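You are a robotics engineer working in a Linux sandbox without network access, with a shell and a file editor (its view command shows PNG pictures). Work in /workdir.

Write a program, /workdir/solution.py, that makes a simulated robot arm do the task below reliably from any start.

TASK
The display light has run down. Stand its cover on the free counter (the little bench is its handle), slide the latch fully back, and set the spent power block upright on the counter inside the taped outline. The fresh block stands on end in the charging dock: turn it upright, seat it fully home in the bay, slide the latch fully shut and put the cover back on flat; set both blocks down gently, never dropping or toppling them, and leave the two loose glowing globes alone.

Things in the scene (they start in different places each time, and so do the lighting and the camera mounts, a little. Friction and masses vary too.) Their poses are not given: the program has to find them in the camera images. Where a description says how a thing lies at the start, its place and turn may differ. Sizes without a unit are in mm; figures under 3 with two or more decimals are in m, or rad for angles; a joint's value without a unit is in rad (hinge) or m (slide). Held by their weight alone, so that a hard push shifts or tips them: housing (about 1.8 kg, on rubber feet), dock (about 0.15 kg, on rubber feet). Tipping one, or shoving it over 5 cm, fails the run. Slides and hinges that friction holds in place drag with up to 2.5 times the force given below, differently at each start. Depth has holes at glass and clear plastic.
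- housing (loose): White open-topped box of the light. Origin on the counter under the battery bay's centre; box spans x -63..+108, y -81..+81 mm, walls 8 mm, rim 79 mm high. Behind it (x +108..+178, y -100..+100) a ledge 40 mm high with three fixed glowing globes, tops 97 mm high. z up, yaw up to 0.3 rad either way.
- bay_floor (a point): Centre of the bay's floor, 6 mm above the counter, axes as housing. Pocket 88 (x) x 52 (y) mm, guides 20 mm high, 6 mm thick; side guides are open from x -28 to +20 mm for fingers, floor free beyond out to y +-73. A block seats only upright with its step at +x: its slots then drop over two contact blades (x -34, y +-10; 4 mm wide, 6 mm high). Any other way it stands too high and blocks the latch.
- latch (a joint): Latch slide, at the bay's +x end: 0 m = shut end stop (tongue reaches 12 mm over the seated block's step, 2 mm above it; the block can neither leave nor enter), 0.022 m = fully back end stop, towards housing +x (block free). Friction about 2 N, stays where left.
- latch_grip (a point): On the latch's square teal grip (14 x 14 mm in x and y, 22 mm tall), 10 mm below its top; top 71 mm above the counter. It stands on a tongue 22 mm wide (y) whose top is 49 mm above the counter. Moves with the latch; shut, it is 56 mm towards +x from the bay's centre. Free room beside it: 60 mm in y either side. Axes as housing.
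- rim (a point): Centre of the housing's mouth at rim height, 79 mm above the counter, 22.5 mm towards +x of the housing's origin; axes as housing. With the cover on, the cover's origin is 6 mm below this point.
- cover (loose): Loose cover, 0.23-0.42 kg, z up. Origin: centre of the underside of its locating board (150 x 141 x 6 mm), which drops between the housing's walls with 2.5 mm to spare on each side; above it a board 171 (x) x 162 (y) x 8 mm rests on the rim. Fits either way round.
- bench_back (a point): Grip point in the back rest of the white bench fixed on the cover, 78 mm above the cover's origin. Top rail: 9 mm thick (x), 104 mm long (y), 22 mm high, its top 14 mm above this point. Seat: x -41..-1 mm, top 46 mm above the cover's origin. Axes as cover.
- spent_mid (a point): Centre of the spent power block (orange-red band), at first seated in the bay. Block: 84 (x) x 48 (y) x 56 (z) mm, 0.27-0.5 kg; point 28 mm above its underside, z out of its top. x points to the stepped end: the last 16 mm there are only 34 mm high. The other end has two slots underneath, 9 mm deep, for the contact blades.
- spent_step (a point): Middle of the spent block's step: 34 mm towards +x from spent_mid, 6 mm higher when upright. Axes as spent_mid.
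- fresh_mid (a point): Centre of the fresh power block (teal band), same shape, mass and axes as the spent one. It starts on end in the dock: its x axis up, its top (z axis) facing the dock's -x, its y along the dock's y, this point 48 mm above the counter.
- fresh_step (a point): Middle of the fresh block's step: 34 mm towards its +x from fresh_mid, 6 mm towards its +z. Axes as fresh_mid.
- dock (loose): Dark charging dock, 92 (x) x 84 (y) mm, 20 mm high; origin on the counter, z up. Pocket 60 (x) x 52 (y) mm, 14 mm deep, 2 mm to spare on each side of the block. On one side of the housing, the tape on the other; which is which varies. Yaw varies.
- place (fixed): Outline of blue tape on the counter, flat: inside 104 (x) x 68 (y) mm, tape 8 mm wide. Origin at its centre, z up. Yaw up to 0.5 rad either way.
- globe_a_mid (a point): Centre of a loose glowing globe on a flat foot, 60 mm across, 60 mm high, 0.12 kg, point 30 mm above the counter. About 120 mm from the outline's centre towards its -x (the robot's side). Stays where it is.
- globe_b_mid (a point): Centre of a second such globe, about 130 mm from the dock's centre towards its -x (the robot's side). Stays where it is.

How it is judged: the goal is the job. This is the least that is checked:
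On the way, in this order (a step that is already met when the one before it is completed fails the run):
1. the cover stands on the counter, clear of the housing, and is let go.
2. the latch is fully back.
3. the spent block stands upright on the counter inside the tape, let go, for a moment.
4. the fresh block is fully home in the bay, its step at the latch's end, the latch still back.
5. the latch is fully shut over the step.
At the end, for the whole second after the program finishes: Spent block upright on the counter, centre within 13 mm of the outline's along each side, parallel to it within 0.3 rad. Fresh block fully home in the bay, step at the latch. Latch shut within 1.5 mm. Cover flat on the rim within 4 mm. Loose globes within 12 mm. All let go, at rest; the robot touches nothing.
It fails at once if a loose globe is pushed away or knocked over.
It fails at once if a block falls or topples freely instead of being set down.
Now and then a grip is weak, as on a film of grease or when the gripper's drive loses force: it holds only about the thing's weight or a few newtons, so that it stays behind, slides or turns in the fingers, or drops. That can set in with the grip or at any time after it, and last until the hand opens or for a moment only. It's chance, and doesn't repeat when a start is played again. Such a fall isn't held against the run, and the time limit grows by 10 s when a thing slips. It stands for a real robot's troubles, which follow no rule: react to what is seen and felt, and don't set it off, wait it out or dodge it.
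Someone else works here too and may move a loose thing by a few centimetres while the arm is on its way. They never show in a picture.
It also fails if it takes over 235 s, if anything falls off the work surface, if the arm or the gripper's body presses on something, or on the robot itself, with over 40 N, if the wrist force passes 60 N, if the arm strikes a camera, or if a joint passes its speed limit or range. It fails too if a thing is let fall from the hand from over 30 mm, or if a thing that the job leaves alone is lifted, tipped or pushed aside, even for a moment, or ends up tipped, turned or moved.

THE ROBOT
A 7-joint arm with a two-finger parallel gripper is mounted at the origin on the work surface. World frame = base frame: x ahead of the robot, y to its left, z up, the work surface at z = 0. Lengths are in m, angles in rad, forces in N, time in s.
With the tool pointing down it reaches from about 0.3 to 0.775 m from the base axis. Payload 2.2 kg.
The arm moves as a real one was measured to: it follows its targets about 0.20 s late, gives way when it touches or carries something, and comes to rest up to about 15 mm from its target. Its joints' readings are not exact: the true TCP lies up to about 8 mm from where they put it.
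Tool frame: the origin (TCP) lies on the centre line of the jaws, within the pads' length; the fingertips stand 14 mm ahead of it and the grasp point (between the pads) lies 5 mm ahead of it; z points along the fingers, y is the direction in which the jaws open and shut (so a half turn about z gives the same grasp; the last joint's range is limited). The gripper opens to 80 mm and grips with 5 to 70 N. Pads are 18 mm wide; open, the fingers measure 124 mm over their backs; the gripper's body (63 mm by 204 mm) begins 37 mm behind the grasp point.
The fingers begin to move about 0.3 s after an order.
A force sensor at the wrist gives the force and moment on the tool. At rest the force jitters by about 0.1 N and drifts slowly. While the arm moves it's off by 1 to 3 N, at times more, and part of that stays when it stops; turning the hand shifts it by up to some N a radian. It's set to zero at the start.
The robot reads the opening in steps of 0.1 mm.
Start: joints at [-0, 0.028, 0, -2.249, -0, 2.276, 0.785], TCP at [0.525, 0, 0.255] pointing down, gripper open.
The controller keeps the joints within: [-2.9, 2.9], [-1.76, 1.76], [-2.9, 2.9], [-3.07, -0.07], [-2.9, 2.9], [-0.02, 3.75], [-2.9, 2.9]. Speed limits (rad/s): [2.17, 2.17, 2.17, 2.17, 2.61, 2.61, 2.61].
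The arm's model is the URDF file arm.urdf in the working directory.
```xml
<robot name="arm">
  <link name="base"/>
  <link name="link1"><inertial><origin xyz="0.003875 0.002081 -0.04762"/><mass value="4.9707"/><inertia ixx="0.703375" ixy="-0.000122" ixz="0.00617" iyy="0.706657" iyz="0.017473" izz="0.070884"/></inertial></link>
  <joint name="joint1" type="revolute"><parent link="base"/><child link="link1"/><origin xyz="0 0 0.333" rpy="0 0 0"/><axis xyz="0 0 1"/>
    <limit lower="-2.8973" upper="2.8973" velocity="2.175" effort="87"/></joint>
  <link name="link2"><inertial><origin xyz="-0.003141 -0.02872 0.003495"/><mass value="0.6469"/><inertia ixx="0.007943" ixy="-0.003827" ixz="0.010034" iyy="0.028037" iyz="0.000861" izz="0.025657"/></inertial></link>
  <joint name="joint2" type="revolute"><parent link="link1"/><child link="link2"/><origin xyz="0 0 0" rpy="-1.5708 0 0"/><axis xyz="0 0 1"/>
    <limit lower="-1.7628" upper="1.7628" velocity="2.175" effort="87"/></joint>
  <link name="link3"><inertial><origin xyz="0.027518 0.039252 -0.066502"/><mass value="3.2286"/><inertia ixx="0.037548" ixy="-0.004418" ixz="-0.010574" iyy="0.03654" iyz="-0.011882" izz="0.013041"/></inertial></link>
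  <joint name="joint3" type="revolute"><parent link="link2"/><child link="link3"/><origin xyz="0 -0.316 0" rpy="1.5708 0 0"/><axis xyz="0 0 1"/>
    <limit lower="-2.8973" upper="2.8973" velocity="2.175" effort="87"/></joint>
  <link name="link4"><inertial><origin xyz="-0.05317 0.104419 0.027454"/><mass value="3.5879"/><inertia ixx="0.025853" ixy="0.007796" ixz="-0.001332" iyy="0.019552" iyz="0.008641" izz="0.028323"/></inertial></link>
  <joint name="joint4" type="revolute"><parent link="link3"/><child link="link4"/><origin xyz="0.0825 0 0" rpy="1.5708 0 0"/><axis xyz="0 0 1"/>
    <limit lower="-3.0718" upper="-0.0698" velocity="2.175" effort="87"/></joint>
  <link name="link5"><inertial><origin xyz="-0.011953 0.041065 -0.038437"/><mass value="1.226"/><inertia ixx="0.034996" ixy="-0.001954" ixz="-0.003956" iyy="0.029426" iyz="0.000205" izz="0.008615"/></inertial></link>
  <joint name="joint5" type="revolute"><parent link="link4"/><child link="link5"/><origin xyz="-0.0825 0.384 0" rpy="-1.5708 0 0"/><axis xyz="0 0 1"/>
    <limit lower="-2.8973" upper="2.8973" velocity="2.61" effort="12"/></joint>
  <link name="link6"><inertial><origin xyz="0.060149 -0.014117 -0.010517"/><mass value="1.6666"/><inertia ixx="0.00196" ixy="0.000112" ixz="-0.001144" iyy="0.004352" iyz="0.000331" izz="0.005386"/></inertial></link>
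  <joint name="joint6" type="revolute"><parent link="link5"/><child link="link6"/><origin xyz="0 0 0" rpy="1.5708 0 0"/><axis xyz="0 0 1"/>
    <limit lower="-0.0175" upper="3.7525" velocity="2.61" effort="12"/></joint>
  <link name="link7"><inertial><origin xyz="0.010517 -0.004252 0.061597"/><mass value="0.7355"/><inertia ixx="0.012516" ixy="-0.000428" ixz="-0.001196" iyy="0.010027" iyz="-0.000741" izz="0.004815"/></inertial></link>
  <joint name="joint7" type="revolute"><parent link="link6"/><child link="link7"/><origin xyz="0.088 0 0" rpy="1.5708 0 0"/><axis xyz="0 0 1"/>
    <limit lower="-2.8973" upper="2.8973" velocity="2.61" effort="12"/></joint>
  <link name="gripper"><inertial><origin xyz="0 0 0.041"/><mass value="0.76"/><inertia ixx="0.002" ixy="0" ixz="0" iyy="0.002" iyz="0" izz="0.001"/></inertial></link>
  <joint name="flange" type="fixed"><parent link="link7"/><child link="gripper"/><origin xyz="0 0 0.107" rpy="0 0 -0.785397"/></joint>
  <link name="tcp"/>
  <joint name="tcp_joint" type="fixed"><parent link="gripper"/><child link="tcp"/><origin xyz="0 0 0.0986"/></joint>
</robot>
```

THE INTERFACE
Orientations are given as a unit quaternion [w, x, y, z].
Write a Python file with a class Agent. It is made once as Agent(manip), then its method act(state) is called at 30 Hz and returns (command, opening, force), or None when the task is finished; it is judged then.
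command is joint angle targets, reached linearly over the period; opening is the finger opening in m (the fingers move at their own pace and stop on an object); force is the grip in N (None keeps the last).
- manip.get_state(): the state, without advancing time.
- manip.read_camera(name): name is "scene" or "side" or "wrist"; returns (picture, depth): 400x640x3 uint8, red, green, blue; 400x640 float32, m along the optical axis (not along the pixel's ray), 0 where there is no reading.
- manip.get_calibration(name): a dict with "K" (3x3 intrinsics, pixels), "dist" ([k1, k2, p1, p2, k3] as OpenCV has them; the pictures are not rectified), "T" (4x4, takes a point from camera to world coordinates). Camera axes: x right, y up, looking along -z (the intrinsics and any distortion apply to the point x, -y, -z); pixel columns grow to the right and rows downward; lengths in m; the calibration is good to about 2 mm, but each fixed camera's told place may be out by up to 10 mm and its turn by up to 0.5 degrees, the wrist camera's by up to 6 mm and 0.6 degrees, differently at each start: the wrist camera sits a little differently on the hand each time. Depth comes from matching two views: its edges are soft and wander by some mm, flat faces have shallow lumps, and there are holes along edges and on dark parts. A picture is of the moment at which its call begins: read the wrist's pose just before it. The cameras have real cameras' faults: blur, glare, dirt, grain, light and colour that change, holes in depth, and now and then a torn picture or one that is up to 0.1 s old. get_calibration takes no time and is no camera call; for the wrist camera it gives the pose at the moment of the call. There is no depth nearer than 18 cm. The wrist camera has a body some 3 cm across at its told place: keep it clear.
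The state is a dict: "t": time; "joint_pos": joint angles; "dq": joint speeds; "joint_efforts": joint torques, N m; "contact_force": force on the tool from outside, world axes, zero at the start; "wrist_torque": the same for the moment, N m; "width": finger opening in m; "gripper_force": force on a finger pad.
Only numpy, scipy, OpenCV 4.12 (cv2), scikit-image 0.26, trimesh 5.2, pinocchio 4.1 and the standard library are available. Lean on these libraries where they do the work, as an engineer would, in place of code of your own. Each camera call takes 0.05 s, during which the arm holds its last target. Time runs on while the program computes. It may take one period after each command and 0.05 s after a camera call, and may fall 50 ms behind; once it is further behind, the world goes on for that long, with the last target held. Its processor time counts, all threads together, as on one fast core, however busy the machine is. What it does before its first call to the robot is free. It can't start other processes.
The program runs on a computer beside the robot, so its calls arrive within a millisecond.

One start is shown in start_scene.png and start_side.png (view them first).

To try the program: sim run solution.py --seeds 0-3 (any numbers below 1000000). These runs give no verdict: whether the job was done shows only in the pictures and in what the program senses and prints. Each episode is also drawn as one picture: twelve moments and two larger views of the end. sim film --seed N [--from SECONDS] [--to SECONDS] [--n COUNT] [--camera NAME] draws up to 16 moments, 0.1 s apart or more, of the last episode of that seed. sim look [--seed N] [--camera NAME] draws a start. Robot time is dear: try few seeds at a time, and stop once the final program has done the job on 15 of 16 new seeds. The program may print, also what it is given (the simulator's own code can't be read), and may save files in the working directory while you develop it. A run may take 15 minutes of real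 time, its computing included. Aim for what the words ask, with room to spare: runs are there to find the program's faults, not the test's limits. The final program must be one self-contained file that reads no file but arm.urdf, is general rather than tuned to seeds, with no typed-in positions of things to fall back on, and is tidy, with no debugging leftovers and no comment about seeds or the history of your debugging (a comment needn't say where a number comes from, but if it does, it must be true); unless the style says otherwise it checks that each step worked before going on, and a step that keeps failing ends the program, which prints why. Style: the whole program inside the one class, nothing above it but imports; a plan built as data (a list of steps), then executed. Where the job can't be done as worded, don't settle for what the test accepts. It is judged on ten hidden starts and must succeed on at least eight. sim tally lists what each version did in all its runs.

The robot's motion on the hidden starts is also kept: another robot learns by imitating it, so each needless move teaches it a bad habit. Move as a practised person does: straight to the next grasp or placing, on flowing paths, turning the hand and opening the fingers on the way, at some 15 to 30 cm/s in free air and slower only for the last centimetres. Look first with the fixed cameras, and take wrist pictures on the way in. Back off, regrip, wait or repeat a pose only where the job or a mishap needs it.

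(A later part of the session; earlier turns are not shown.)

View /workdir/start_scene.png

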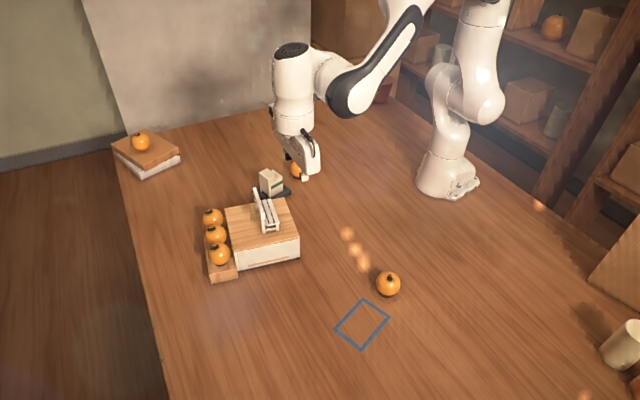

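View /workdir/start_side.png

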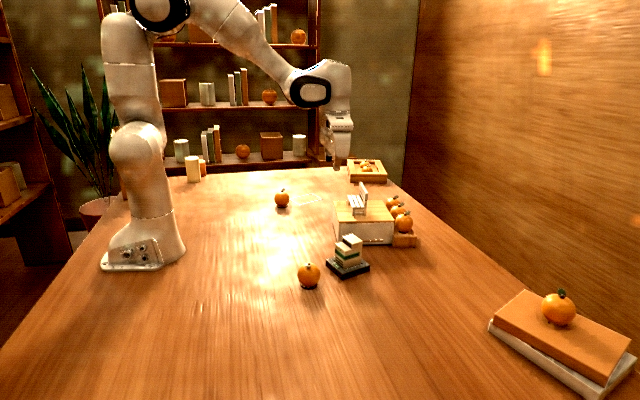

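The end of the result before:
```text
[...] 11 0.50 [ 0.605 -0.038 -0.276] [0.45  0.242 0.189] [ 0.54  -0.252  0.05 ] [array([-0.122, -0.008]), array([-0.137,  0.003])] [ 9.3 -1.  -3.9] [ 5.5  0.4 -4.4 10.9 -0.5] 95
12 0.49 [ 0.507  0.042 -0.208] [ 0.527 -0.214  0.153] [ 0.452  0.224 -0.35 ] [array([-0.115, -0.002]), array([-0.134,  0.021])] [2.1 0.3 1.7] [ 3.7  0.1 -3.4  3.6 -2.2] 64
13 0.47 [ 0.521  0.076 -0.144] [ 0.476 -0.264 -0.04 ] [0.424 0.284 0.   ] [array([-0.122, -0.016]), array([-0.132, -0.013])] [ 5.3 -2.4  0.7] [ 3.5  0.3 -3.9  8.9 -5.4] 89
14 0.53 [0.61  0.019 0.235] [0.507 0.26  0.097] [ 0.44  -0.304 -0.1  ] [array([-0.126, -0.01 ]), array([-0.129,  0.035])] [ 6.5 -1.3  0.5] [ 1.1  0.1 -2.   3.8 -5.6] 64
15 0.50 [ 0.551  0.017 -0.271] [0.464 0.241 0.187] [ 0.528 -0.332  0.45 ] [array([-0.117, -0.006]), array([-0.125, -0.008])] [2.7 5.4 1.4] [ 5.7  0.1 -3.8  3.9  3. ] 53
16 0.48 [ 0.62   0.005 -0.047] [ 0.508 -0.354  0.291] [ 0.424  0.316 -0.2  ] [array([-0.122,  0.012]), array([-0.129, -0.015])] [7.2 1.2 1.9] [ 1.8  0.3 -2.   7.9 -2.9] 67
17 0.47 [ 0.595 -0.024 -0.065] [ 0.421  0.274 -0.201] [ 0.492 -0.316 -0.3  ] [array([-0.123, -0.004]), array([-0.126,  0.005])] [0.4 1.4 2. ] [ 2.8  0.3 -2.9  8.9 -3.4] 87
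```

```bash
cd /workdir; sed -i 's/marks = np.array(.*/marks = np.array([[-0.0015, -half, 0.0065], [-0.0015, half, 0.0065], [0.004, 0, 0.0095]])/' solution.py
cat > devtail.py <<'E'

import pickle as _p, time as _t, traceback as _tb
_Base = Agent
class Agent(_Base):
    def __init__(s, m):
        super().__init__(m); s.L = dict(ticks=[], fits=[], ev=[], pics=[], fixed=[]); s.key = None
        class W:
            get_state = staticmethod(m.get_state); get_calibration = staticmethod(m.get_calibration)
            @staticmethod
            def read_camera(n):
                r = m.read_camera(n)
                s.L['pics' if n == 'wrist' else 'fixed'].append((s.state['t'], n) + tuple(r)); return r
        s.manip = W
    def ev(s, *a):
        s.L['ev'].append((s.state['t'],) + a)
    def v6(s, T): return (np.r_[T[:3, 3], pin.log3(T[:3, :3].copy())] * 1e3).round(1)
    def fit_edges(s, view, parts, frame, searched, spread, *a):
        r = super().fit_edges(view, parts, frame, searched, spread, *a)
        s.L['fits'].append(dict(t=s.state['t'], pic=len(s.L['pics']) - 1, view={k: v for k, v in view.items() if k not in ('image', 'depth')}, parts=dict(parts), frame=frame, searched=searched, spread=spread, change=r[0].copy(), q=r[1], at=dict(s.at), held=s.held, grip=s.grip, state=s.state))
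        return r
    def fit_depth(s, name, starts, *a, **k):
        r = super().fit_depth(name, starts, *a, **k); s.ev('icp', name, s.v6(np.linalg.inv(s.at[name]) @ r[0]), round(r[1], 2)); return r
    def feel_down(s, stops, goal, *a):
        w = yield from super().feel_down(stops, goal, *a); s.ev('landed', s.held, s.v6(np.linalg.inv(goal() @ s.DOWN) @ s.hand() @ s.DOWN), w.round(2)); return w
    def pick(s, n, g):
        yield from super().pick(n, g); s.ev('picked', n, s.v6(s.grip @ g), s.state['width'], s.state['gripper_force'], s.v6(s.at[n]))
    def release(s, b, *a):
        n = s.held; yield from super().release(b, *a)
        s.ev('released', n, b, s.v6(s.at[n] if b == 'counter' else np.linalg.inv(s.seat(n, b)) @ s.at[n]))
    def slide_latch(s, p):
        yield from super().slide_latch(p); s.ev('latch', p, 'seat', s.v6(s.seat('cover', 'housing')))
    def fault(s, r): return r
    def act(s, st):
        if s.key is None:
            s.key = '%.6f' % s.manip.get_calibration('scene')['T'][0, 3]; print('KEY', s.key)
        t = _t.process_time()
        try: r = super().act(st)
        except Exception: print(_tb.format_exc()); r = None
        if np.linalg.norm(st['contact_force']) > 40 or st['t'] > 200 or np.abs(st['dq']).max() > 2.1: print('DEV ABORT'); r = None
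        if r is not None:
            r = s.fault(r)
            s.L['ticks'].append((st, r, s.target, s.kinematics(st['joint_pos'] + s.joint_offset)[0], _t.process_time() - t))
        else:
            print('END %.1f' % st['t'])
            for k in ('pics', 'fixed'): s.L[k] = [(t, n, cv2.imencode('.jpg', im, [1, 97])[1], cv2.imencode('.png', (d * 1e4).astype(np.uint16))[1]) for t, n, im, d in s.L[k]]
            s.L['lens'] = s.lens; _p.dump(s.L, open('data/run_%s.pkl' % s.key, 'wb'))
        return r
E
cat > run.sh <<'E'
cd /workdir; cat solution.py devtail.py $2 > dev.py; sim run dev.py --seeds $1 > o.txt; grep -v -e KEY -e printed o.txt
python - <<'P'
import re,os
for s,k in re.findall(r'seed (\d+): (?:(?!seed ).)*?KEY (\S+)',open('o.txt').read(),re.S):
    if os.path.exists('data/run_%s.pkl'%k): os.rename('data/run_%s.pkl'%k,'data/r%s.pkl'%s)
P
E
cat > show.py <<'E'
import sys,pickle,numpy as np,cv2
from plot import plot
from solution import Agent
np.set_printoptions(precision=1,suppress=True,linewidth=200)
mode=sys.argv[2];t0,t1=(map(float,sys.argv[3:5]) if len(sys.argv)>3 else (0,999))
for seed in sys.argv[1].split(','):
  L=pickle.load(open('data/r%s.pkl'%seed,'rb'));rows=[];print('== seed',seed)
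  if 'e' in mode: rows+=[(e[0],' '.join(np.array2string(x,precision=2) if isinstance(x,np.ndarray) else str(x) for x in e[1:])) for e in L['ev'] if e[1]!='icp' or 'i' in mode]
  if 'f' in mode: rows+=[(f['t'],'   #%d %s%s %s q%.2f v%.2f z%.3f'%(f['pic'],'+'.join(f['parts']),'*' if f['held'] in f['parts'] else '',f['change']*1e3,f['q'],f['view']['speed'],f['view']['hand'][2,3])) for f in L['fits']]
  for t,r in sorted(rows,key=lambda r:r[0]):
    if t0<=t<=t1: print('%.1f'%t,r)
  if 'p' in mode:
    T=[x for x in L['ticks'] if t0<=x[0]['t']<=t1];t=np.array([x[0]['t'] for x in T]);P=np.array([x[3][:3,3] for x in T]);C=np.array([x[2][:3,3] for x in T])
    E=np.array([np.interp(t-.117,t,C[:,j]) for j in range(3)]).T-P
    plot([('pos',t,P),('speed',t,np.linalg.norm(np.gradient(P,t,axis=0),axis=1)),('err',t,np.clip(E*1e3,-8,8)),('F',t,[x[0]['contact_force'] for x in T]),('M',t,[x[0]['wrist_torque'] for x in T]),('w,gf',t,[(x[0]['width']*1e3,x[0]['gripper_force']) for x in T]),('cpu',t,[x[4] for x in T])],'a.png')
  if 'v' in mode:
    A=Agent(None);A.lens=L['lens'];ims=[];ids=[i for i,p in enumerate(L['pics']) if t0<=p[0]<=t1];ids=[ids[int(k)] for k in np.unique(np.linspace(0,len(ids)-1,12).round())]
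    for i in ids:
        im=(255*(cv2.imdecode(L['pics'][i][2],1)/255.)**.7).astype(np.uint8)
        for f in L['fits']:
            if f['pic']==i:
                A.at,A.held,A.grip,A.state=f['at'],f['held'],f['grip'],f['state'];m=f['frame']@A.screw(f['change'])@np.linalg.inv(f['frame'])
                P,_,w=A.visible_edges(f['view'],{k:m@v for k,v in f['parts'].items()})[:3]
                for p in A.project(f['view']['eye'],P)[0]: cv2.circle(im,tuple(int(round(x)) for x in p),1,(0,255,0) if f['q']>.5 else (255,0,0),-1)
        cv2.putText(im,'#%d %.1f'%(i,L['pics'][i][0]),(5,20),0,.6,(255,255,0),2);ims.append(im)
    ims+=[ims[0]*0]*(-len(ims)%3);cv2.imwrite('b.png',np.vstack([np.hstack(ims[i:i+3]) for i in range(0,len(ims),3)])[...,::-1])
E
sed -i 's/TRIES = 5/TRIES = 2/' solution.py; time bash run.sh 1; python show.py 1 eifpv
```

```text
seed 1: ran (10.24 s, 0.24 s of it while the program computed)
  peaks (forces smoothed over 0.04 s; joint_speed as a share of its limit): {'wrist_N': 11.0, 'joint_speed': 0.58}
    7.0 s, stand the cover on the counter: the cover is not where it was let go; trying again.
    Giving up: could not stand the cover on the counter: lost.
    END 8.9
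seed 1 drawn, picture: /workdir/pics/film_21_1.png
1 run
== seed 1
0.0 icp housing [561.4 -27.3   0.    0.    0.  272. ] 0.92
0.0 icp dock [524.9 286.7   0.    0.   -0.   -4. ] 0.9
0.0 icp globe_a [-0.9  0.6  0.   0.   0.  72. ] 0.96
0.0 icp globe_b [   2.8   10.7    0.     0.    -0.  -210.5] 0.91
0.6    #3 cover [-2.8 -1.9 -1.1  0.   0.  15.7] q0.91 v0.00 z0.245
0.9    #4 cover [ 1.3  1.9 -1.   0.  -0.  46.3] q0.54 v0.14 z0.243
1.1    #5 cover [ -1.7  -1.   -1.    0.   -0.  -17. ] q0.27 v0.20 z0.232
1.4    #6 cover [ -1.9  -0.7  -0.9   0.    0.  -21.3] q0.50 v0.18 z0.223
1.7    #7 cover [ -1.9  -0.1  -0.4   0.    0.  -25.6] q0.55 v0.18 z0.213
2.0    #8 cover [ -1.1   0.2  -0.5  -0.   -0.  -14.8] q0.54 v0.17 z0.204
2.3    #9 cover [-0.3  0.1 -0.9  0.  -0.  -2.4] q0.67 v0.04 z0.191
2.6    #10 cover [-0.  -0.4 -0.8  0.  -0.   1. ] q0.83 v0.01 z0.171
2.8    #11 cover [ 0.1 -0.5 -0.9  0.  -0.   0.2] q0.41 v0.00 z0.154
3.9 icp housing [  3.8   3.7   0.    0.   -0.  -30. ] 0.93
3.9 icp housing [  2.8  -0.9   0.    0.   -0.  -13.3] 0.93
4.0 picked cover [ 0.7 -0.  -0.6 -0.   0.  -0. ] 0.008664 59.99218225479126 [579.9 -22.3  73.    0.    0.  286.7]
4.0    #12 cover* [-0.4  0.1  0.7 -0.4 -1.7 -2.1] q0.53 v0.00 z0.151
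5.0    #13 cover* [ -0.4   0.3   0.3  -1.4 -13.1  -7.5] q0.48 v0.26 z0.180
5.3    #14 cover* [ -0.1   0.4   0.8   0.6 -23.4 -13.2] q0.75 v0.18 z0.165
5.6    #15 cover* [-0.4  0.2  0.5 -1.  -8.  -4.5] q0.59 v0.01 z0.107
5.9    #16 cover* [-0.4  0.1  0.7 -0.9 -2.2 -3.1] q0.59 v0.01 z0.092
6.1    #17 cover* [-0.4  0.1  0.6 -0.7 -3.8 -2.5] q0.59 v0.00 z0.083
6.4 landed cover [-0.3 -0.6  0.2 -4.3  2.8  0.6] [-0.95  0.76  7.    0.17  0.48  0.01]
6.9    #18 cover [-0.1 -0.3 -0.3 -0.  -0.   5. ] q0.47 v0.00 z0.079
7.0    #19 cover [-0.1 -0.3 -0.3 -0.  -0.   4.9] q0.47 v0.00 z0.079

real	0m29.128s
user	0m0.068s
sys	0m0.045s
```

View /workdir/a.png

View /workdir/b.png

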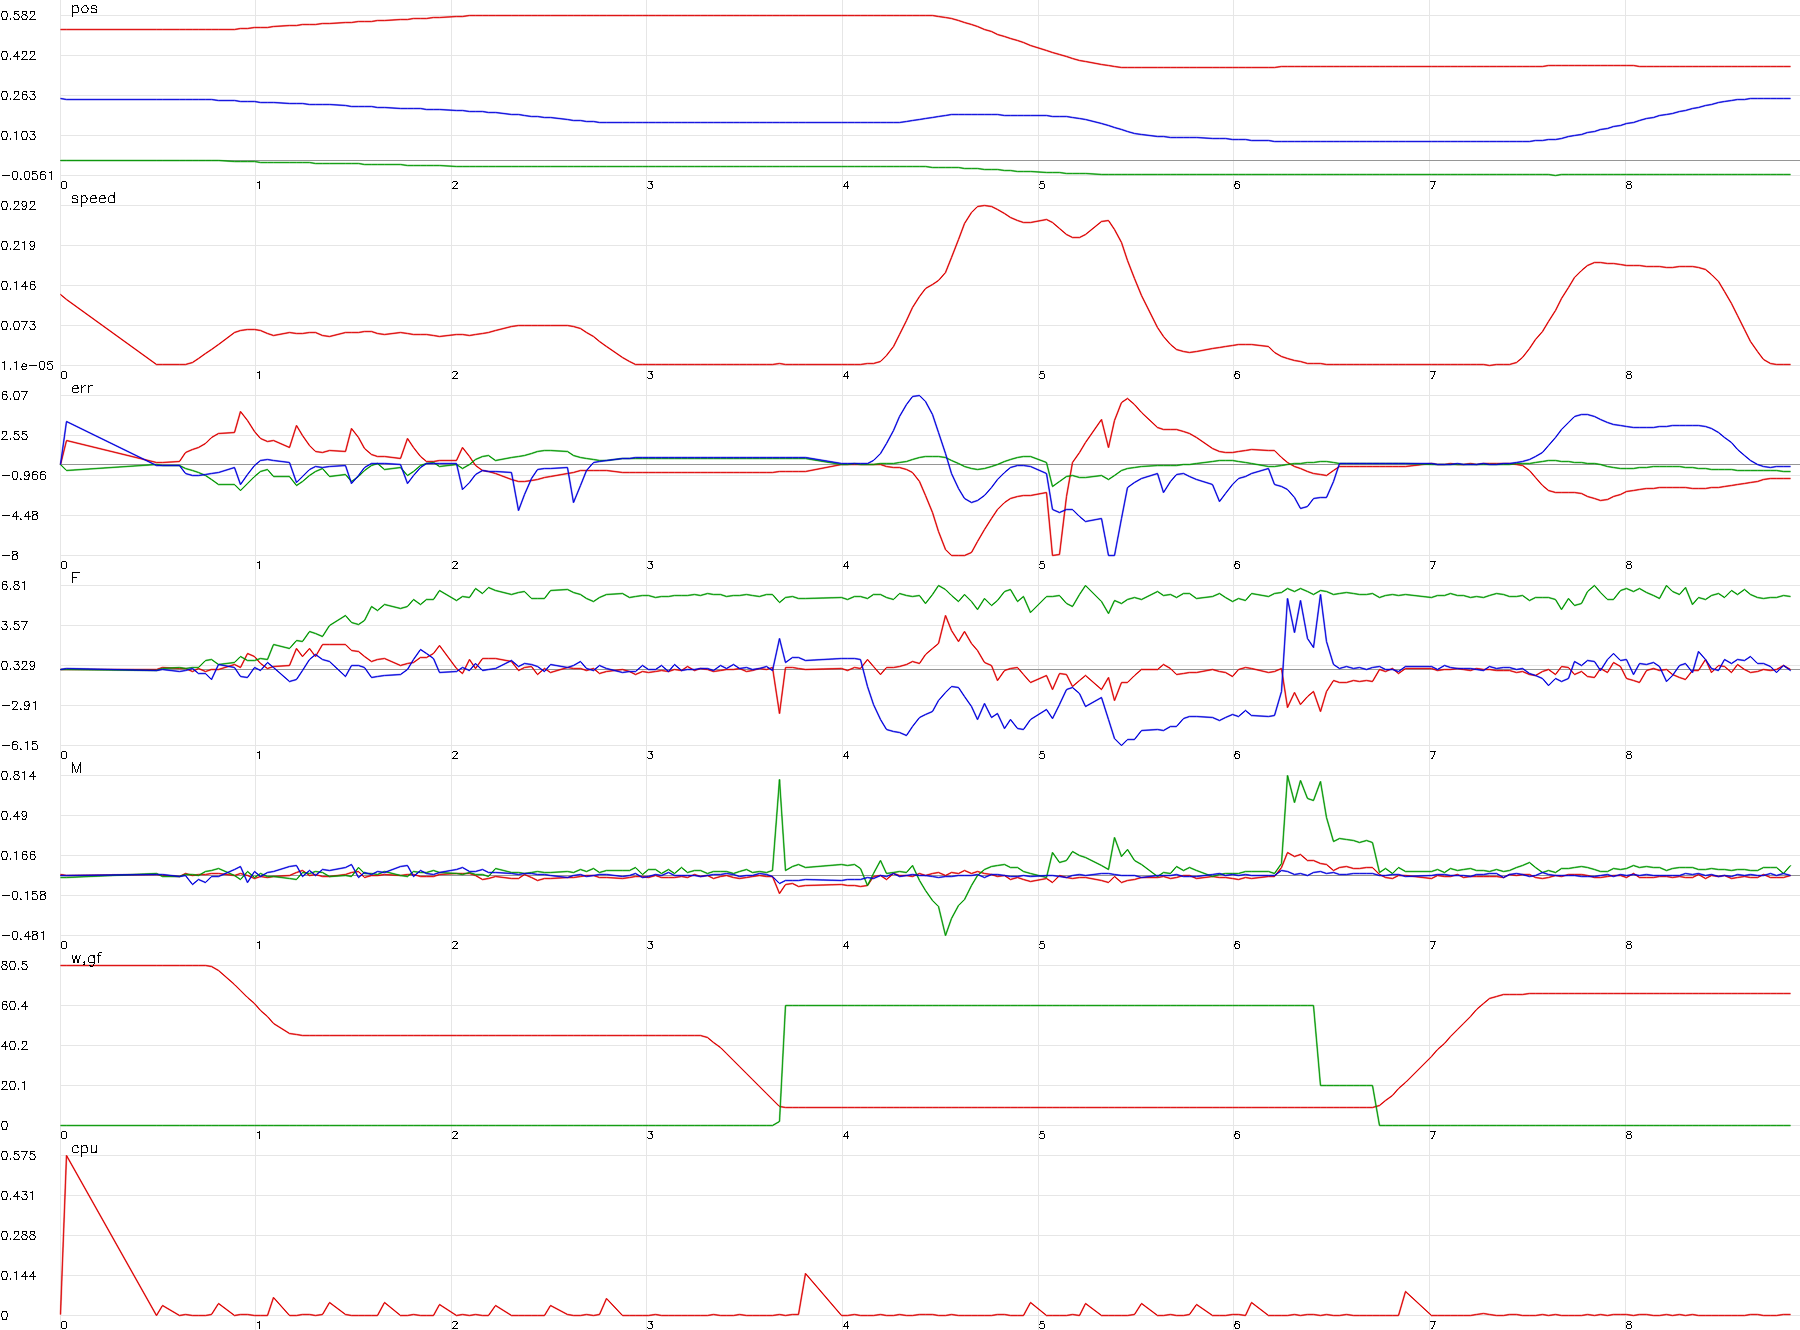

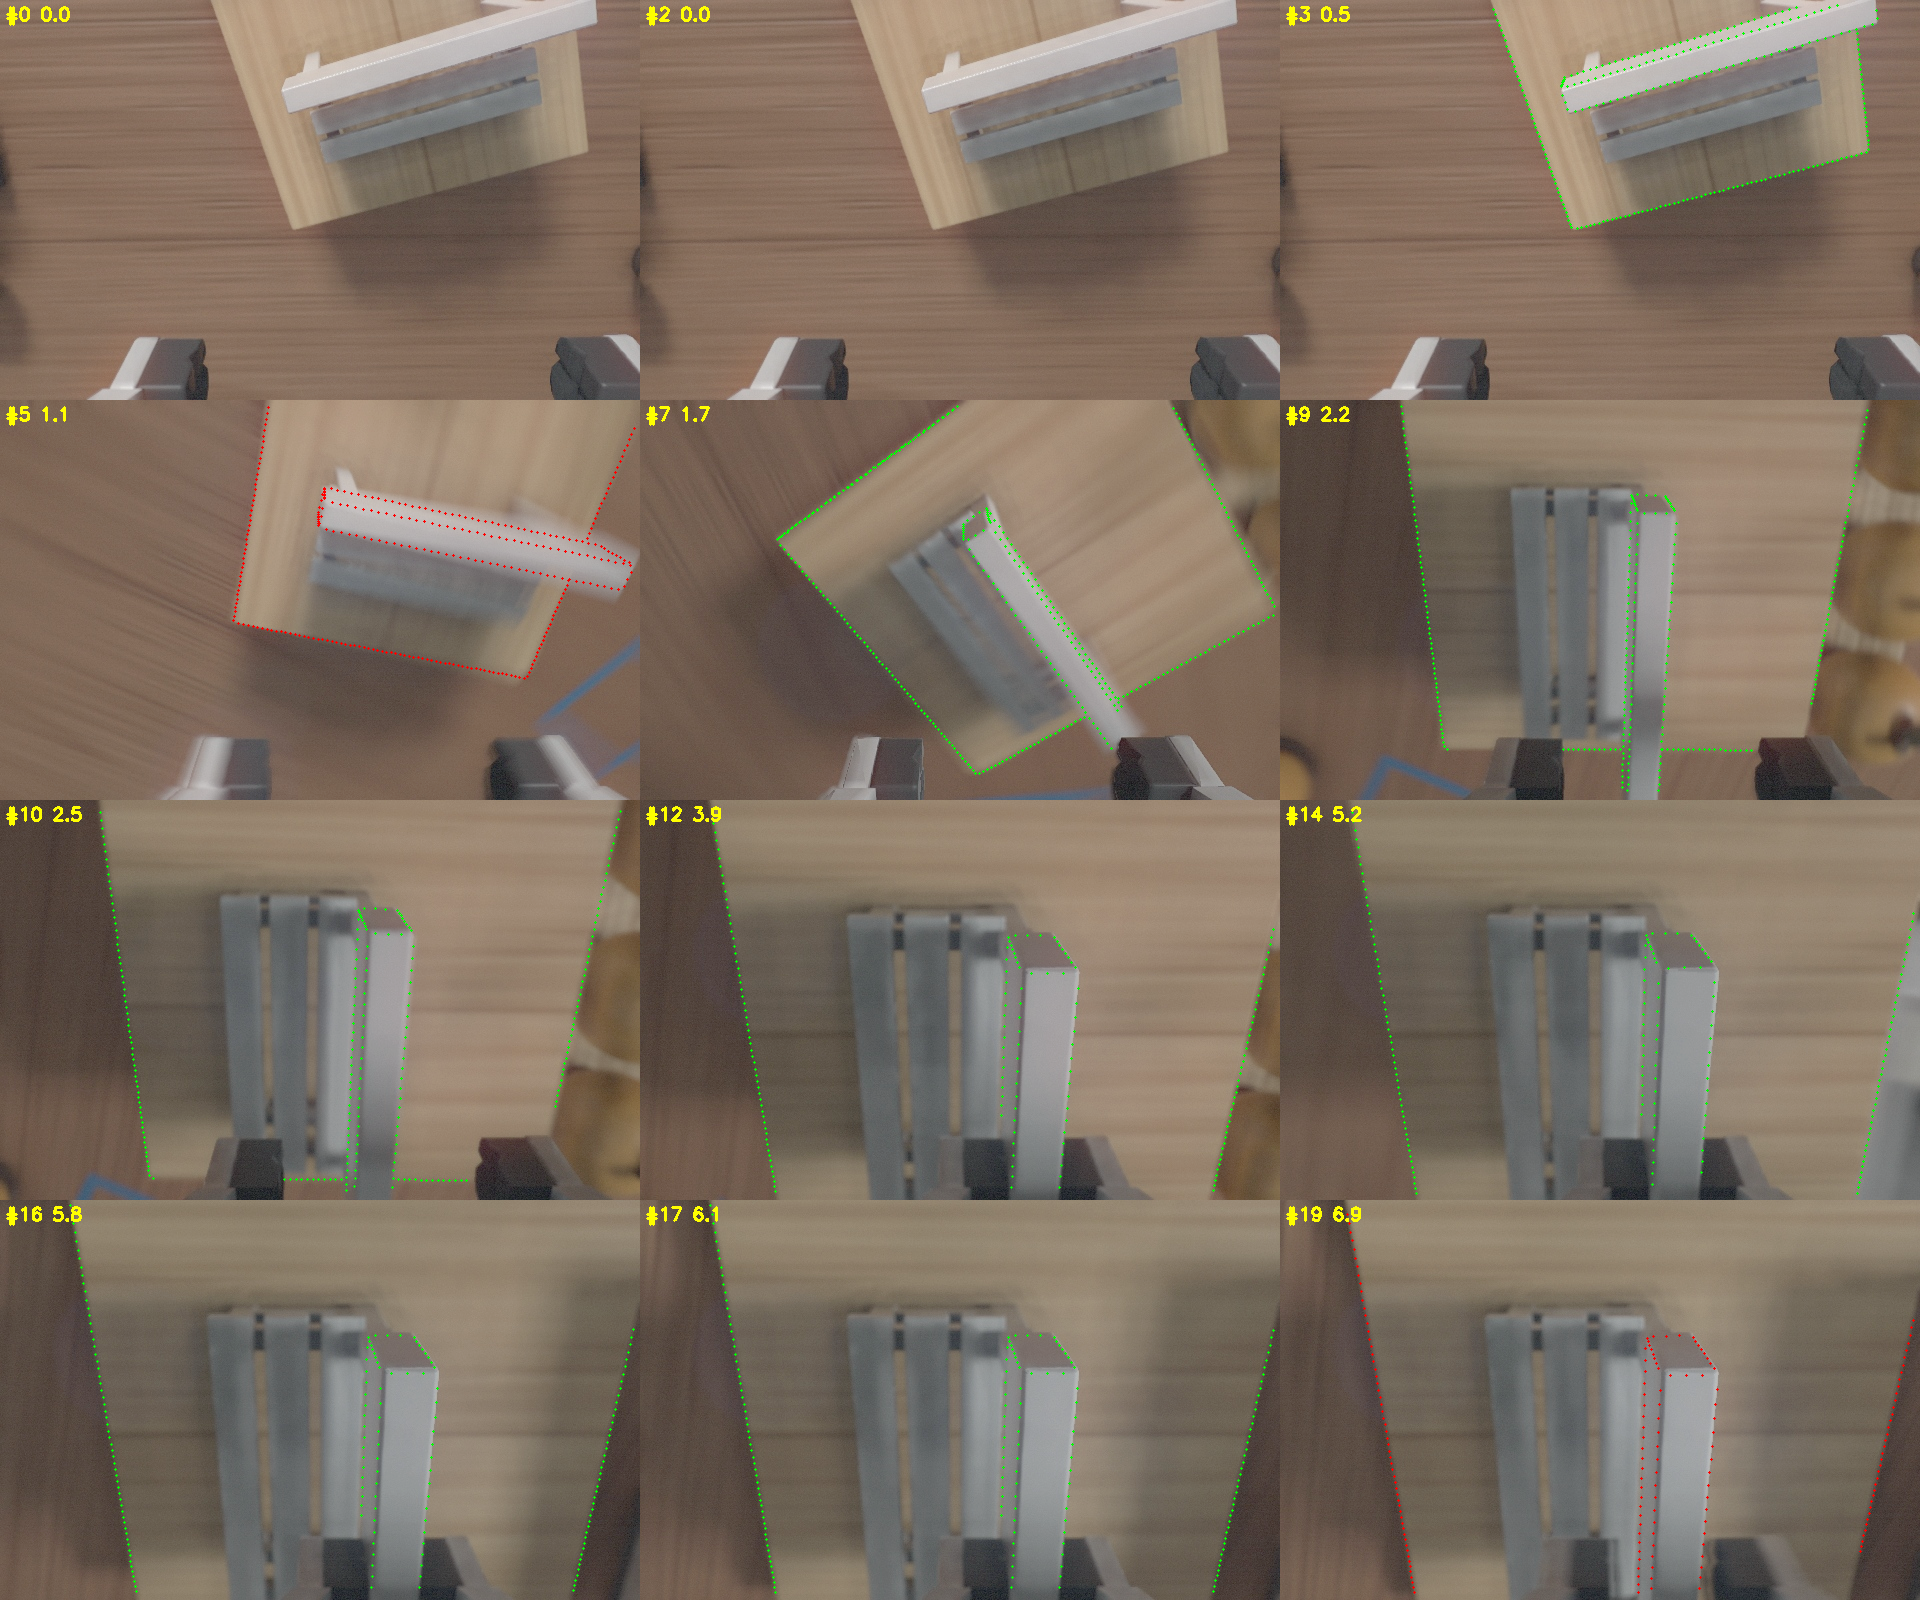

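```bash
cd /workdir; cat > ed.py <<'E'
def edit(*pairs,fn='solution.py'):
    s=open(fn).read()
    for a,b in pairs:
        assert s.count(a)==1,(s.count(a),a)
        s=s.replace(a,b)
    open(fn,'w').write(s)
def method(name,text,fn='solution.py'):
    import re
    s=open(fn).read();m=re.search(r'    def %s\(.*?\n(?=\n    (def |@|# --))'%name,s,re.S);assert m,name
    open(fn,'w').write(s[:m.start()]+text.lstrip('\n')+s[m.end()+(not text):])
E
python - <<'E'
from ed import *
edit(("""(-4.5, 4.5, -52, 52, 70, 92, 0), (-41, -1, -48, 48, 41, 46, 1),
                  (-4, 4, -48, 48, 14, 68, 1)],""","""(-4.5, 4.5, -52, 52, 70, 92, 0), (-4, 4, -50, 50, 14, 68, 1),
                  (-41, -30, -50, 50, 43, 46, 0), (-26.5, -15.5, -50, 50, 43, 46, 0),
                  (-12, -1, -50, 50, 43, 46, 0)],"""),("0.117","0.135"),
("if quality < 0.5 or","if quality < 0.4 or"),("if quality < 0.5:","if quality < 0.4:"))
E
sed -i 's/t-.117/t-.135/' show.py;  bash run.sh 2; python show.py 2 eifpv 5 200
```

View /workdir/b.png

```text
seed 2: ran (46.1 s, 0.73 s of it while the program computed)
  peaks (forces smoothed over 0.04 s; joint_speed as a share of its limit): {'wrist_N': 12.72, 'joint_speed': 0.71}
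    34.0 s, seat the fresh block in the bay: the housing is not to be seen; trying again.
    Giving up: could not seat the fresh block in the bay: the housing is not to be seen.
    END 44.4
seed 2 drawn, picture: /workdir/pics/film_22_2.png
1 run
== seed 2
5.0    #11 cover* [ -1.5  -0.3   0.8   0.4 -11.9  -3. ] q0.52 v0.17 z0.166
5.3    #12 cover* [-1.6 -0.3  0.7  0.  -6.   0.6] q0.52 v0.02 z0.109
5.6    #13 cover* [-1.5 -0.4  0.7  0.  -3.6  1.7] q0.54 v0.01 z0.092
5.9    #14 cover* [-1.5 -0.4  0.7 -0.2 -3.1  2.1] q0.54 v0.00 z0.084
6.1 landed cover [ 0.1  0.  -0.1 -1.6 -2.1 -0.9] [ 0.15  0.19  4.5  -0.09  0.19 -0.  ]
6.6 released cover counter [ 420.2   38.9    0.    -0.    -0.  -232.5]
6.6    #15 cover [ 0.   4.3 -0.5 -0.  -0.   9.4] q0.40 v0.00 z0.079
7.9    #16 housing+spent [-4.7  2.4  0.5 -0.   0.  29.7] q0.15 v0.33 z0.116
8.2    #17 housing+spent [ 0.9 -0.2  0.4 -0.  -0.  25.7] q0.15 v0.32 z0.112
8.4    #18 housing+spent [-0.3 -0.2  0.1 -0.   0.   6.2] q0.97 v0.01 z0.106
8.7    #19 housing+spent [ 0.1  0.2  0.  -0.  -0.  -2.7] q0.74 v0.05 z0.103
9.0    #20 housing+spent [-0.1 -0.   0.   0.   0.   3.9] q0.71 v0.00 z0.084
9.3    #21 housing+spent [ 1.9  0.   0.4 -0.  -0.   0.1] q0.47 v0.00 z0.067
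10.5 icp housing [ -4.   -0.3   0.    0.   -0.  -11.7] 0.88
10.5 icp housing [-6.7 -1.2  0.   0.   0.  12. ] 0.89
12.1 latch 0.022 seat [ 619.2  -25.6   73.     0.    -0.  -232.9]
12.6    #22 latch [0. 0. 0. 0. 0. 0.] q0.00 v0.03 z0.061
12.6    #22 housing+spent [0. 0. 0. 0. 0. 0.] q0.00 v0.03 z0.061
12.9    #23 latch [-13.7   6.1  -0.    0.   -0.   -0.9] q0.00 v0.13 z0.056
12.9    #23 housing+spent [-4.2 -0.7 -0.  -0.  -0.  -3.9] q0.22 v0.13 z0.056
13.2    #24 latch [-0.4 -0.3 -0.  -0.  -0.   0. ] q0.08 v0.12 z0.053
13.2    #24 housing+spent [-1.6  0.3 -0.   0.  -0.   7.2] q0.09 v0.12 z0.053
13.4    #25 latch [-1.5  0.3  0.   0.   0.  -0.8] q0.34 v0.01 z0.049
13.4    #25 housing+spent [-2.4  0.8 -0.1 -0.  -0.   5.6] q0.45 v0.01 z0.049
14.2 picked spent [-1.3 -0.  -0.1 -0.   0.6 -0. ] 0.047652 60.00044524669647 [ 595.2  -19.7   34.     0.    -0.  -228.2]
14.2    #26 spent* [-0.3 -0.3  0.6 -0.2 -0.2  5.5] q0.30 v0.00 z0.050
16.2    #27 spent* [-0.8  0.1  2.  -0.   6.6  1.4] q0.37 v0.25 z0.102
16.2    #27 tape [ -2.9 -17.1  -0.3  -0.   -0.   17. ] q0.56 v0.25 z0.102
16.5    #28 spent* [-0.5  0.1  1.2 -0.   5.2  1.7] q0.76 v0.18 z0.081
16.5    #28 tape [ 2.4 -0.7 -0.  -0.   0.  -5.4] q0.00 v0.18 z0.081
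16.8    #29 spent* [-0.6  0.1  2.   0.1 10.9  0.3] q0.56 v0.00 z0.067
16.8    #29 tape [ 0.3 -3.1 -0.1 -0.  -0.  -5.2] q0.99 v0.00 z0.067
17.1    #30 spent* [-0.6  0.   2.   0.1 12.8  1.5] q0.50 v0.01 z0.064
17.1    #30 tape [ 0.  -0.5 -0.1 -0.  -0.  -0.6] q0.99 v0.01 z0.064
17.4    #31 spent* [-0.5 -0.   1.9  0.1 16.8  1.1] q0.58 v0.00 z0.053
17.4    #31 tape [-0.1 -0.1 -0.2 -0.  -0.   0. ] q0.99 v0.00 z0.053
17.6    #32 spent* [-0.4 -0.   1.1  0.1 13.2  0.9] q0.60 v0.00 z0.046
17.6    #32 tape [-0.  -0.1 -0.2 -0.   0.  -0.8] q0.95 v0.00 z0.046
17.9 landed spent [ 0.9  0.9 -0.3  1.2 -3.   1.1] [-0.95 -1.3   7.76 -0.45  0.38 -0.02]
18.4 released spent tape [ 0.8  1.3  0.   0.   0.  -8.3]
18.4    #33 spent [ -0.    0.4  -0.6  -0.   -0.  -11.1] q0.66 v0.00 z0.044
21.1    #34 fresh [  2.5  -0.5   0.    0.    0.  -15.3] q0.06 v0.28 z0.121
21.4    #35 fresh [ 0.4 -4.1 -0.1  0.  -0.  41.3] q0.18 v0.16 z0.121
21.6    #36 fresh [-0.  -8.3 -1.4 -0.  -0.  41.3] q0.72 v0.02 z0.119
21.9    #37 fresh [ 0.4  0.6 -0.2 -0.  -0.  12.2] q0.64 v0.09 z0.118
22.2    #38 fresh [-0.4 -1.4  0.1  0.  -0.   9.4] q0.73 v0.03 z0.103
22.5    #39 fresh [-0.1 -0.4 -0.2  0.   0.   1. ] q0.88 v0.02 z0.083
22.8    #40 fresh [ 0.1  0.1 -0.2  0.  -0.  -7.3] q0.78 v0.01 z0.065
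23.6 picked fresh [-0.1 -0.  -0.3  0.  -1.  -0. ] 0.047652 59.96203601360321 [  519.4  -284.7    48.     58.6 -1570.     58.6]
23.6    #41 fresh* [-0.4 -0.2  0.9 -0.5  2.4  1.6] q0.61 v0.00 z0.062
24.6    #42 fresh* [-0.9  0.5  1.9 -0.8 -1.8 -2.1] q0.77 v0.36 z0.111
24.9    #43 fresh* [-0.4 -0.   0.  -1.3  3.  -2.9] q0.34 v0.32 z0.100
25.2    #44 fresh* [-0.5  0.1  1.  -1.3  1.  -3.8] q0.71 v0.02 z0.082
25.5    #45 fresh* [-0.5 -0.1  1.  -0.9  0.4  0.9] q0.58 v0.01 z0.073
25.8    #46 fresh* [-0.5  0.1  1.3 -1.   8.4 -4. ] q0.38 v0.01 z0.063
26.0 landed fresh [ 1.  -0.7 -0.2 -1.8  0.4 -1.3] [-0.33 -0.29  6.45  0.09  0.64 -0.02]
28.1    #47 fresh [-11.2  -3.8  -0.2  -0.   -0.   70.3] q0.30 v0.00 z0.038
28.1 released fresh counter [ 380.  -180.    28.    -0.    -0.   140.7]
28.1    #48 fresh [-11.3  -3.9  -0.2  -0.   -0.   76.7] q0.52 v0.00 z0.038
28.4    #49 fresh [ -1.5   2.7   0.5  -0.   -0.  -82.3] q0.48 v0.05 z0.039
28.7    #50 fresh [ -0.3   0.9   0.    0.   -0.  -10.8] q0.35 v0.13 z0.041
29.0    #51 fresh [-0.   0.9 -0.1  0.  -0.   6.5] q0.77 v0.10 z0.042
29.3    #52 fresh [-0.   1.4  0.9  0.  -0.  12.7] q0.36 v0.09 z0.043
30.2 picked fresh [ 0.4  0.   0.3 -0.  -0.9 -0. ] 0.047652 59.99766826629639 [ 379.  -177.7   28.    -0.    -0.    86.1]
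30.2    #53 fresh* [ 0.1 -0.2  1.1  0.1 17.4  3. ] q0.37 v0.00 z0.044
31.5    #54 fresh* [-0.2 -0.1  2.1 -0.2 10.9  4.9] q0.73 v0.29 z0.147
31.5    #54 housing [  8.3   8.2  -0.   -0.    0.  -20.2] q0.46 v0.29 z0.147
31.8    #55 fresh* [ 0.1 -0.2  1.4  0.2  6.5  4.9] q0.74 v0.26 z0.143
31.8    #55 housing [ 1.1 -0.6 -0.2 -0.  -0.  10.1] q0.25 v0.26 z0.143
32.1    #56 fresh* [-0.  -0.1  1.2  0.1 11.6  3.8] q0.76 v0.02 z0.119
32.1    #56 housing [-0.6 -2.4  0.  -0.   0.  -1.2] q0.00 v0.02 z0.119
32.4    #57 fresh* [ 0.  -0.1  1.1  0.1 14.5  2. ] q0.78 v0.01 z0.089
32.4    #57 housing [-0.8 -3.4 -0.1 -0.   0.   2.4] q0.00 v0.01 z0.089
32.5 icp housing [ 3.4 -3.   0.   0.  -0.  -7.1] 0.89
32.6    #58 fresh* [ 0.1 -0.1  0.8  0.1  9.8  1.8] q0.73 v0.00 z0.086
32.6    #58 housing [-0.8 -3.5 -0.1 -0.   0.   3.6] q0.00 v0.00 z0.086
32.9    #59 fresh* [ 0.1 -0.2  0.8  0.1  9.   2.1] q0.76 v0.00 z0.086
32.9    #59 housing [-0.8 -3.5 -0.1 -0.   0.   3.5] q0.00 v0.00 z0.086
33.2    #60 fresh* [ 0.1 -0.2  0.8  0.1  9.3  1.9] q0.73 v0.00 z0.086
33.2    #60 housing [-0.8 -3.5 -0.1 -0.   0.   3.9] q0.00 v0.00 z0.086
33.3 icp housing [  4.   -3.3   0.    0.   -0.  -10.1] 0.9
33.5    #61 fresh* [ 0.  -0.1  0.8  0.1 10.4  1.6] q0.79 v0.02 z0.086
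33.5    #61 housing [-0.1 -0.3 -0.1 -0.   0.  12.6] q0.00 v0.02 z0.086
33.8    #62 fresh* [ 0.  -0.1  1.2  0.2 18.8  1.4] q0.72 v0.00 z0.088
33.8    #62 housing [-0.1 -0.3 -0.1 -0.   0.  12.7] q0.00 v0.00 z0.088
34.0    #63 fresh* [ 0.  -0.1  1.2  0.2 19.2  1.1] q0.76 v0.00 z0.087
34.0    #63 housing [-0.1 -0.2 -0.2 -0.   0.  13.6] q0.00 v0.00 z0.087
34.3    #64 fresh* [ 0.  -0.1  1.2  0.2 18.2  1.4] q0.76 v0.00 z0.087
35.4    #65 fresh* [ 0.1 -0.   1.2 -0.1  3.2  3.3] q0.81 v0.27 z0.143
35.7    #66 fresh* [ 0.1 -0.2  1.1 -0.1  1.5  5.1] q0.80 v0.16 z0.132
36.0    #67 fresh* [ 0.1 -0.1  1.1  0.   5.5  1.7] q0.75 v0.03 z0.077
36.2    #68 fresh* [-0.  -0.1  1.2  0.1 15.3  0.7] q0.47 v0.01 z0.058
36.5    #69 fresh* [ 0.1 -0.2  1.1  0.1 16.1  2. ] q0.51 v0.00 z0.050
36.9 landed fresh [ 1.1  0.1 -0.1 -0.1 -4.6  1.6] [-0.32  0.96  6.19  0.14  0.33 -0.02]
37.4 released fresh counter [ 451.5 -129.9   28.    -0.    -0.  -250.7]
37.4    #70 fresh [ 0.4  0.3 -0.4  0.  -0.  -8.9] q0.78 v0.00 z0.044
38.7 icp housing [-0.5 -0.6  0.   0.   0.   6.6] 0.88
38.7 icp dock [  4.3  -1.7   0.    0.   -0.  -14.6] 0.81
38.7 icp cover [ -1.4   0.2   0.   -0.   -0.  -21.4] 0.91
38.7 icp spent [  2.6  -1.    0.    0.   -0.  -63.3] 0.9
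38.7 icp fresh [-2.8 -1.3  0.   0.  -0.  52.7] 0.9
39.1    #71 fresh [  3.4   0.5  -1.1   0.   -0.  -54.3] q0.74 v0.02 z0.145
39.4    #72 fresh [ 0.8  0.1 -0.1 -0.  -0.  -8.5] q0.51 v0.01 z0.093
39.6    #73 fresh [ 0.   0.1 -0.4 -0.  -0.  -2.2] q0.74 v0.01 z0.067
39.9    #74 fresh [-0.2  0.1 -0.2 -0.  -0.  -2.4] q0.63 v0.00 z0.049
40.8 picked fresh [-0.3  0.  -0.4 -0.  -1.5  0. ] 0.047652 59.97683823108673 [ 451.7 -129.8   28.    -0.    -0.  -252.9]
40.8    #75 fresh* [-0.3 -0.3  1.2  0.1 21.7 -3.9] q0.63 v0.00 z0.044
41.9    #76 fresh* [-0.4 -0.2  1.4  0.2  8.5 -1.1] q0.79 v0.27 z0.146
41.9    #76 housing [10.9  2.7 -0.  -0.   0.   4.8] q0.57 v0.27 z0.146
42.2    #77 fresh* [-0.3 -0.3  1.4  0.3  7.1  0.3] q0.81 v0.24 z0.142
42.2    #77 housing [ 3.3  1.   0.3  0.   0.  28.1] q0.38 v0.24 z0.142
42.5    #78 fresh* [-0.4 -0.2  1.3  0.1 11.2 -0.7] q0.80 v0.02 z0.118
42.5    #78 housing [-1.7 -6.8 -0.2 -0.   0.   3.3] q0.00 v0.02 z0.118
42.7    #79 fresh* [-0.4 -0.2  1.2  0.3 16.3 -4. ] q0.42 v0.01 z0.088
42.7    #79 housing [-0.5 -2.2 -0.1 -0.   0.   8.2] q0.00 v0.01 z0.088
42.8 icp housing [-3.9 -2.1  0.   0.   0.   4.1] 0.88
43.0    #80 fresh* [-0.4 -0.2  1.1  0.4 15.3 -5.6] q0.45 v0.00 z0.085
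43.0    #80 housing [-0.6 -2.4 -0.2 -0.   0.  15.6] q0.00 v0.00 z0.085
43.3    #81 fresh* [-0.4 -0.2  1.1  0.4 17.  -5.4] q0.45 v0.00 z0.085
43.3    #81 housing [-0.6 -2.4 -0.2 -0.   0.  15.7] q0.00 v0.00 z0.085
43.6    #82 fresh* [-0.4 -0.2  1.1  0.4 17.  -5.6] q0.45 v0.00 z0.085
43.6    #82 housing [-0.6 -2.4 -0.2 -0.   0.  15.5] q0.00 v0.00 z0.085
43.7 icp housing [-4.2 -1.9  0.   0.  -0.  -1.7] 0.9
43.9    #83 fresh* [-0.4 -0.2  1.1  0.4 16.3 -5.4] q0.45 v0.00 z0.085
43.9    #83 housing [-0.6 -2.4 -0.2 -0.   0.  15.6] q0.00 v0.00 z0.085
44.2    #84 fresh* [-0.4 -0.2  1.1  0.4 16.2 -5.7] q0.45 v0.00 z0.085
44.2    #84 housing [-0.5 -2.4 -0.2 -0.   0.  15.7] q0.00 v0.00 z0.085
44.4    #85 fresh* [-0.4 -0.2  1.2  0.4 18.4 -5.1] q0.41 v0.00 z0.085
44.4    #85 housing [-0.5 -2.4 -0.2 -0.   0.  15.6] q0.00 v0.00 z0.085
```

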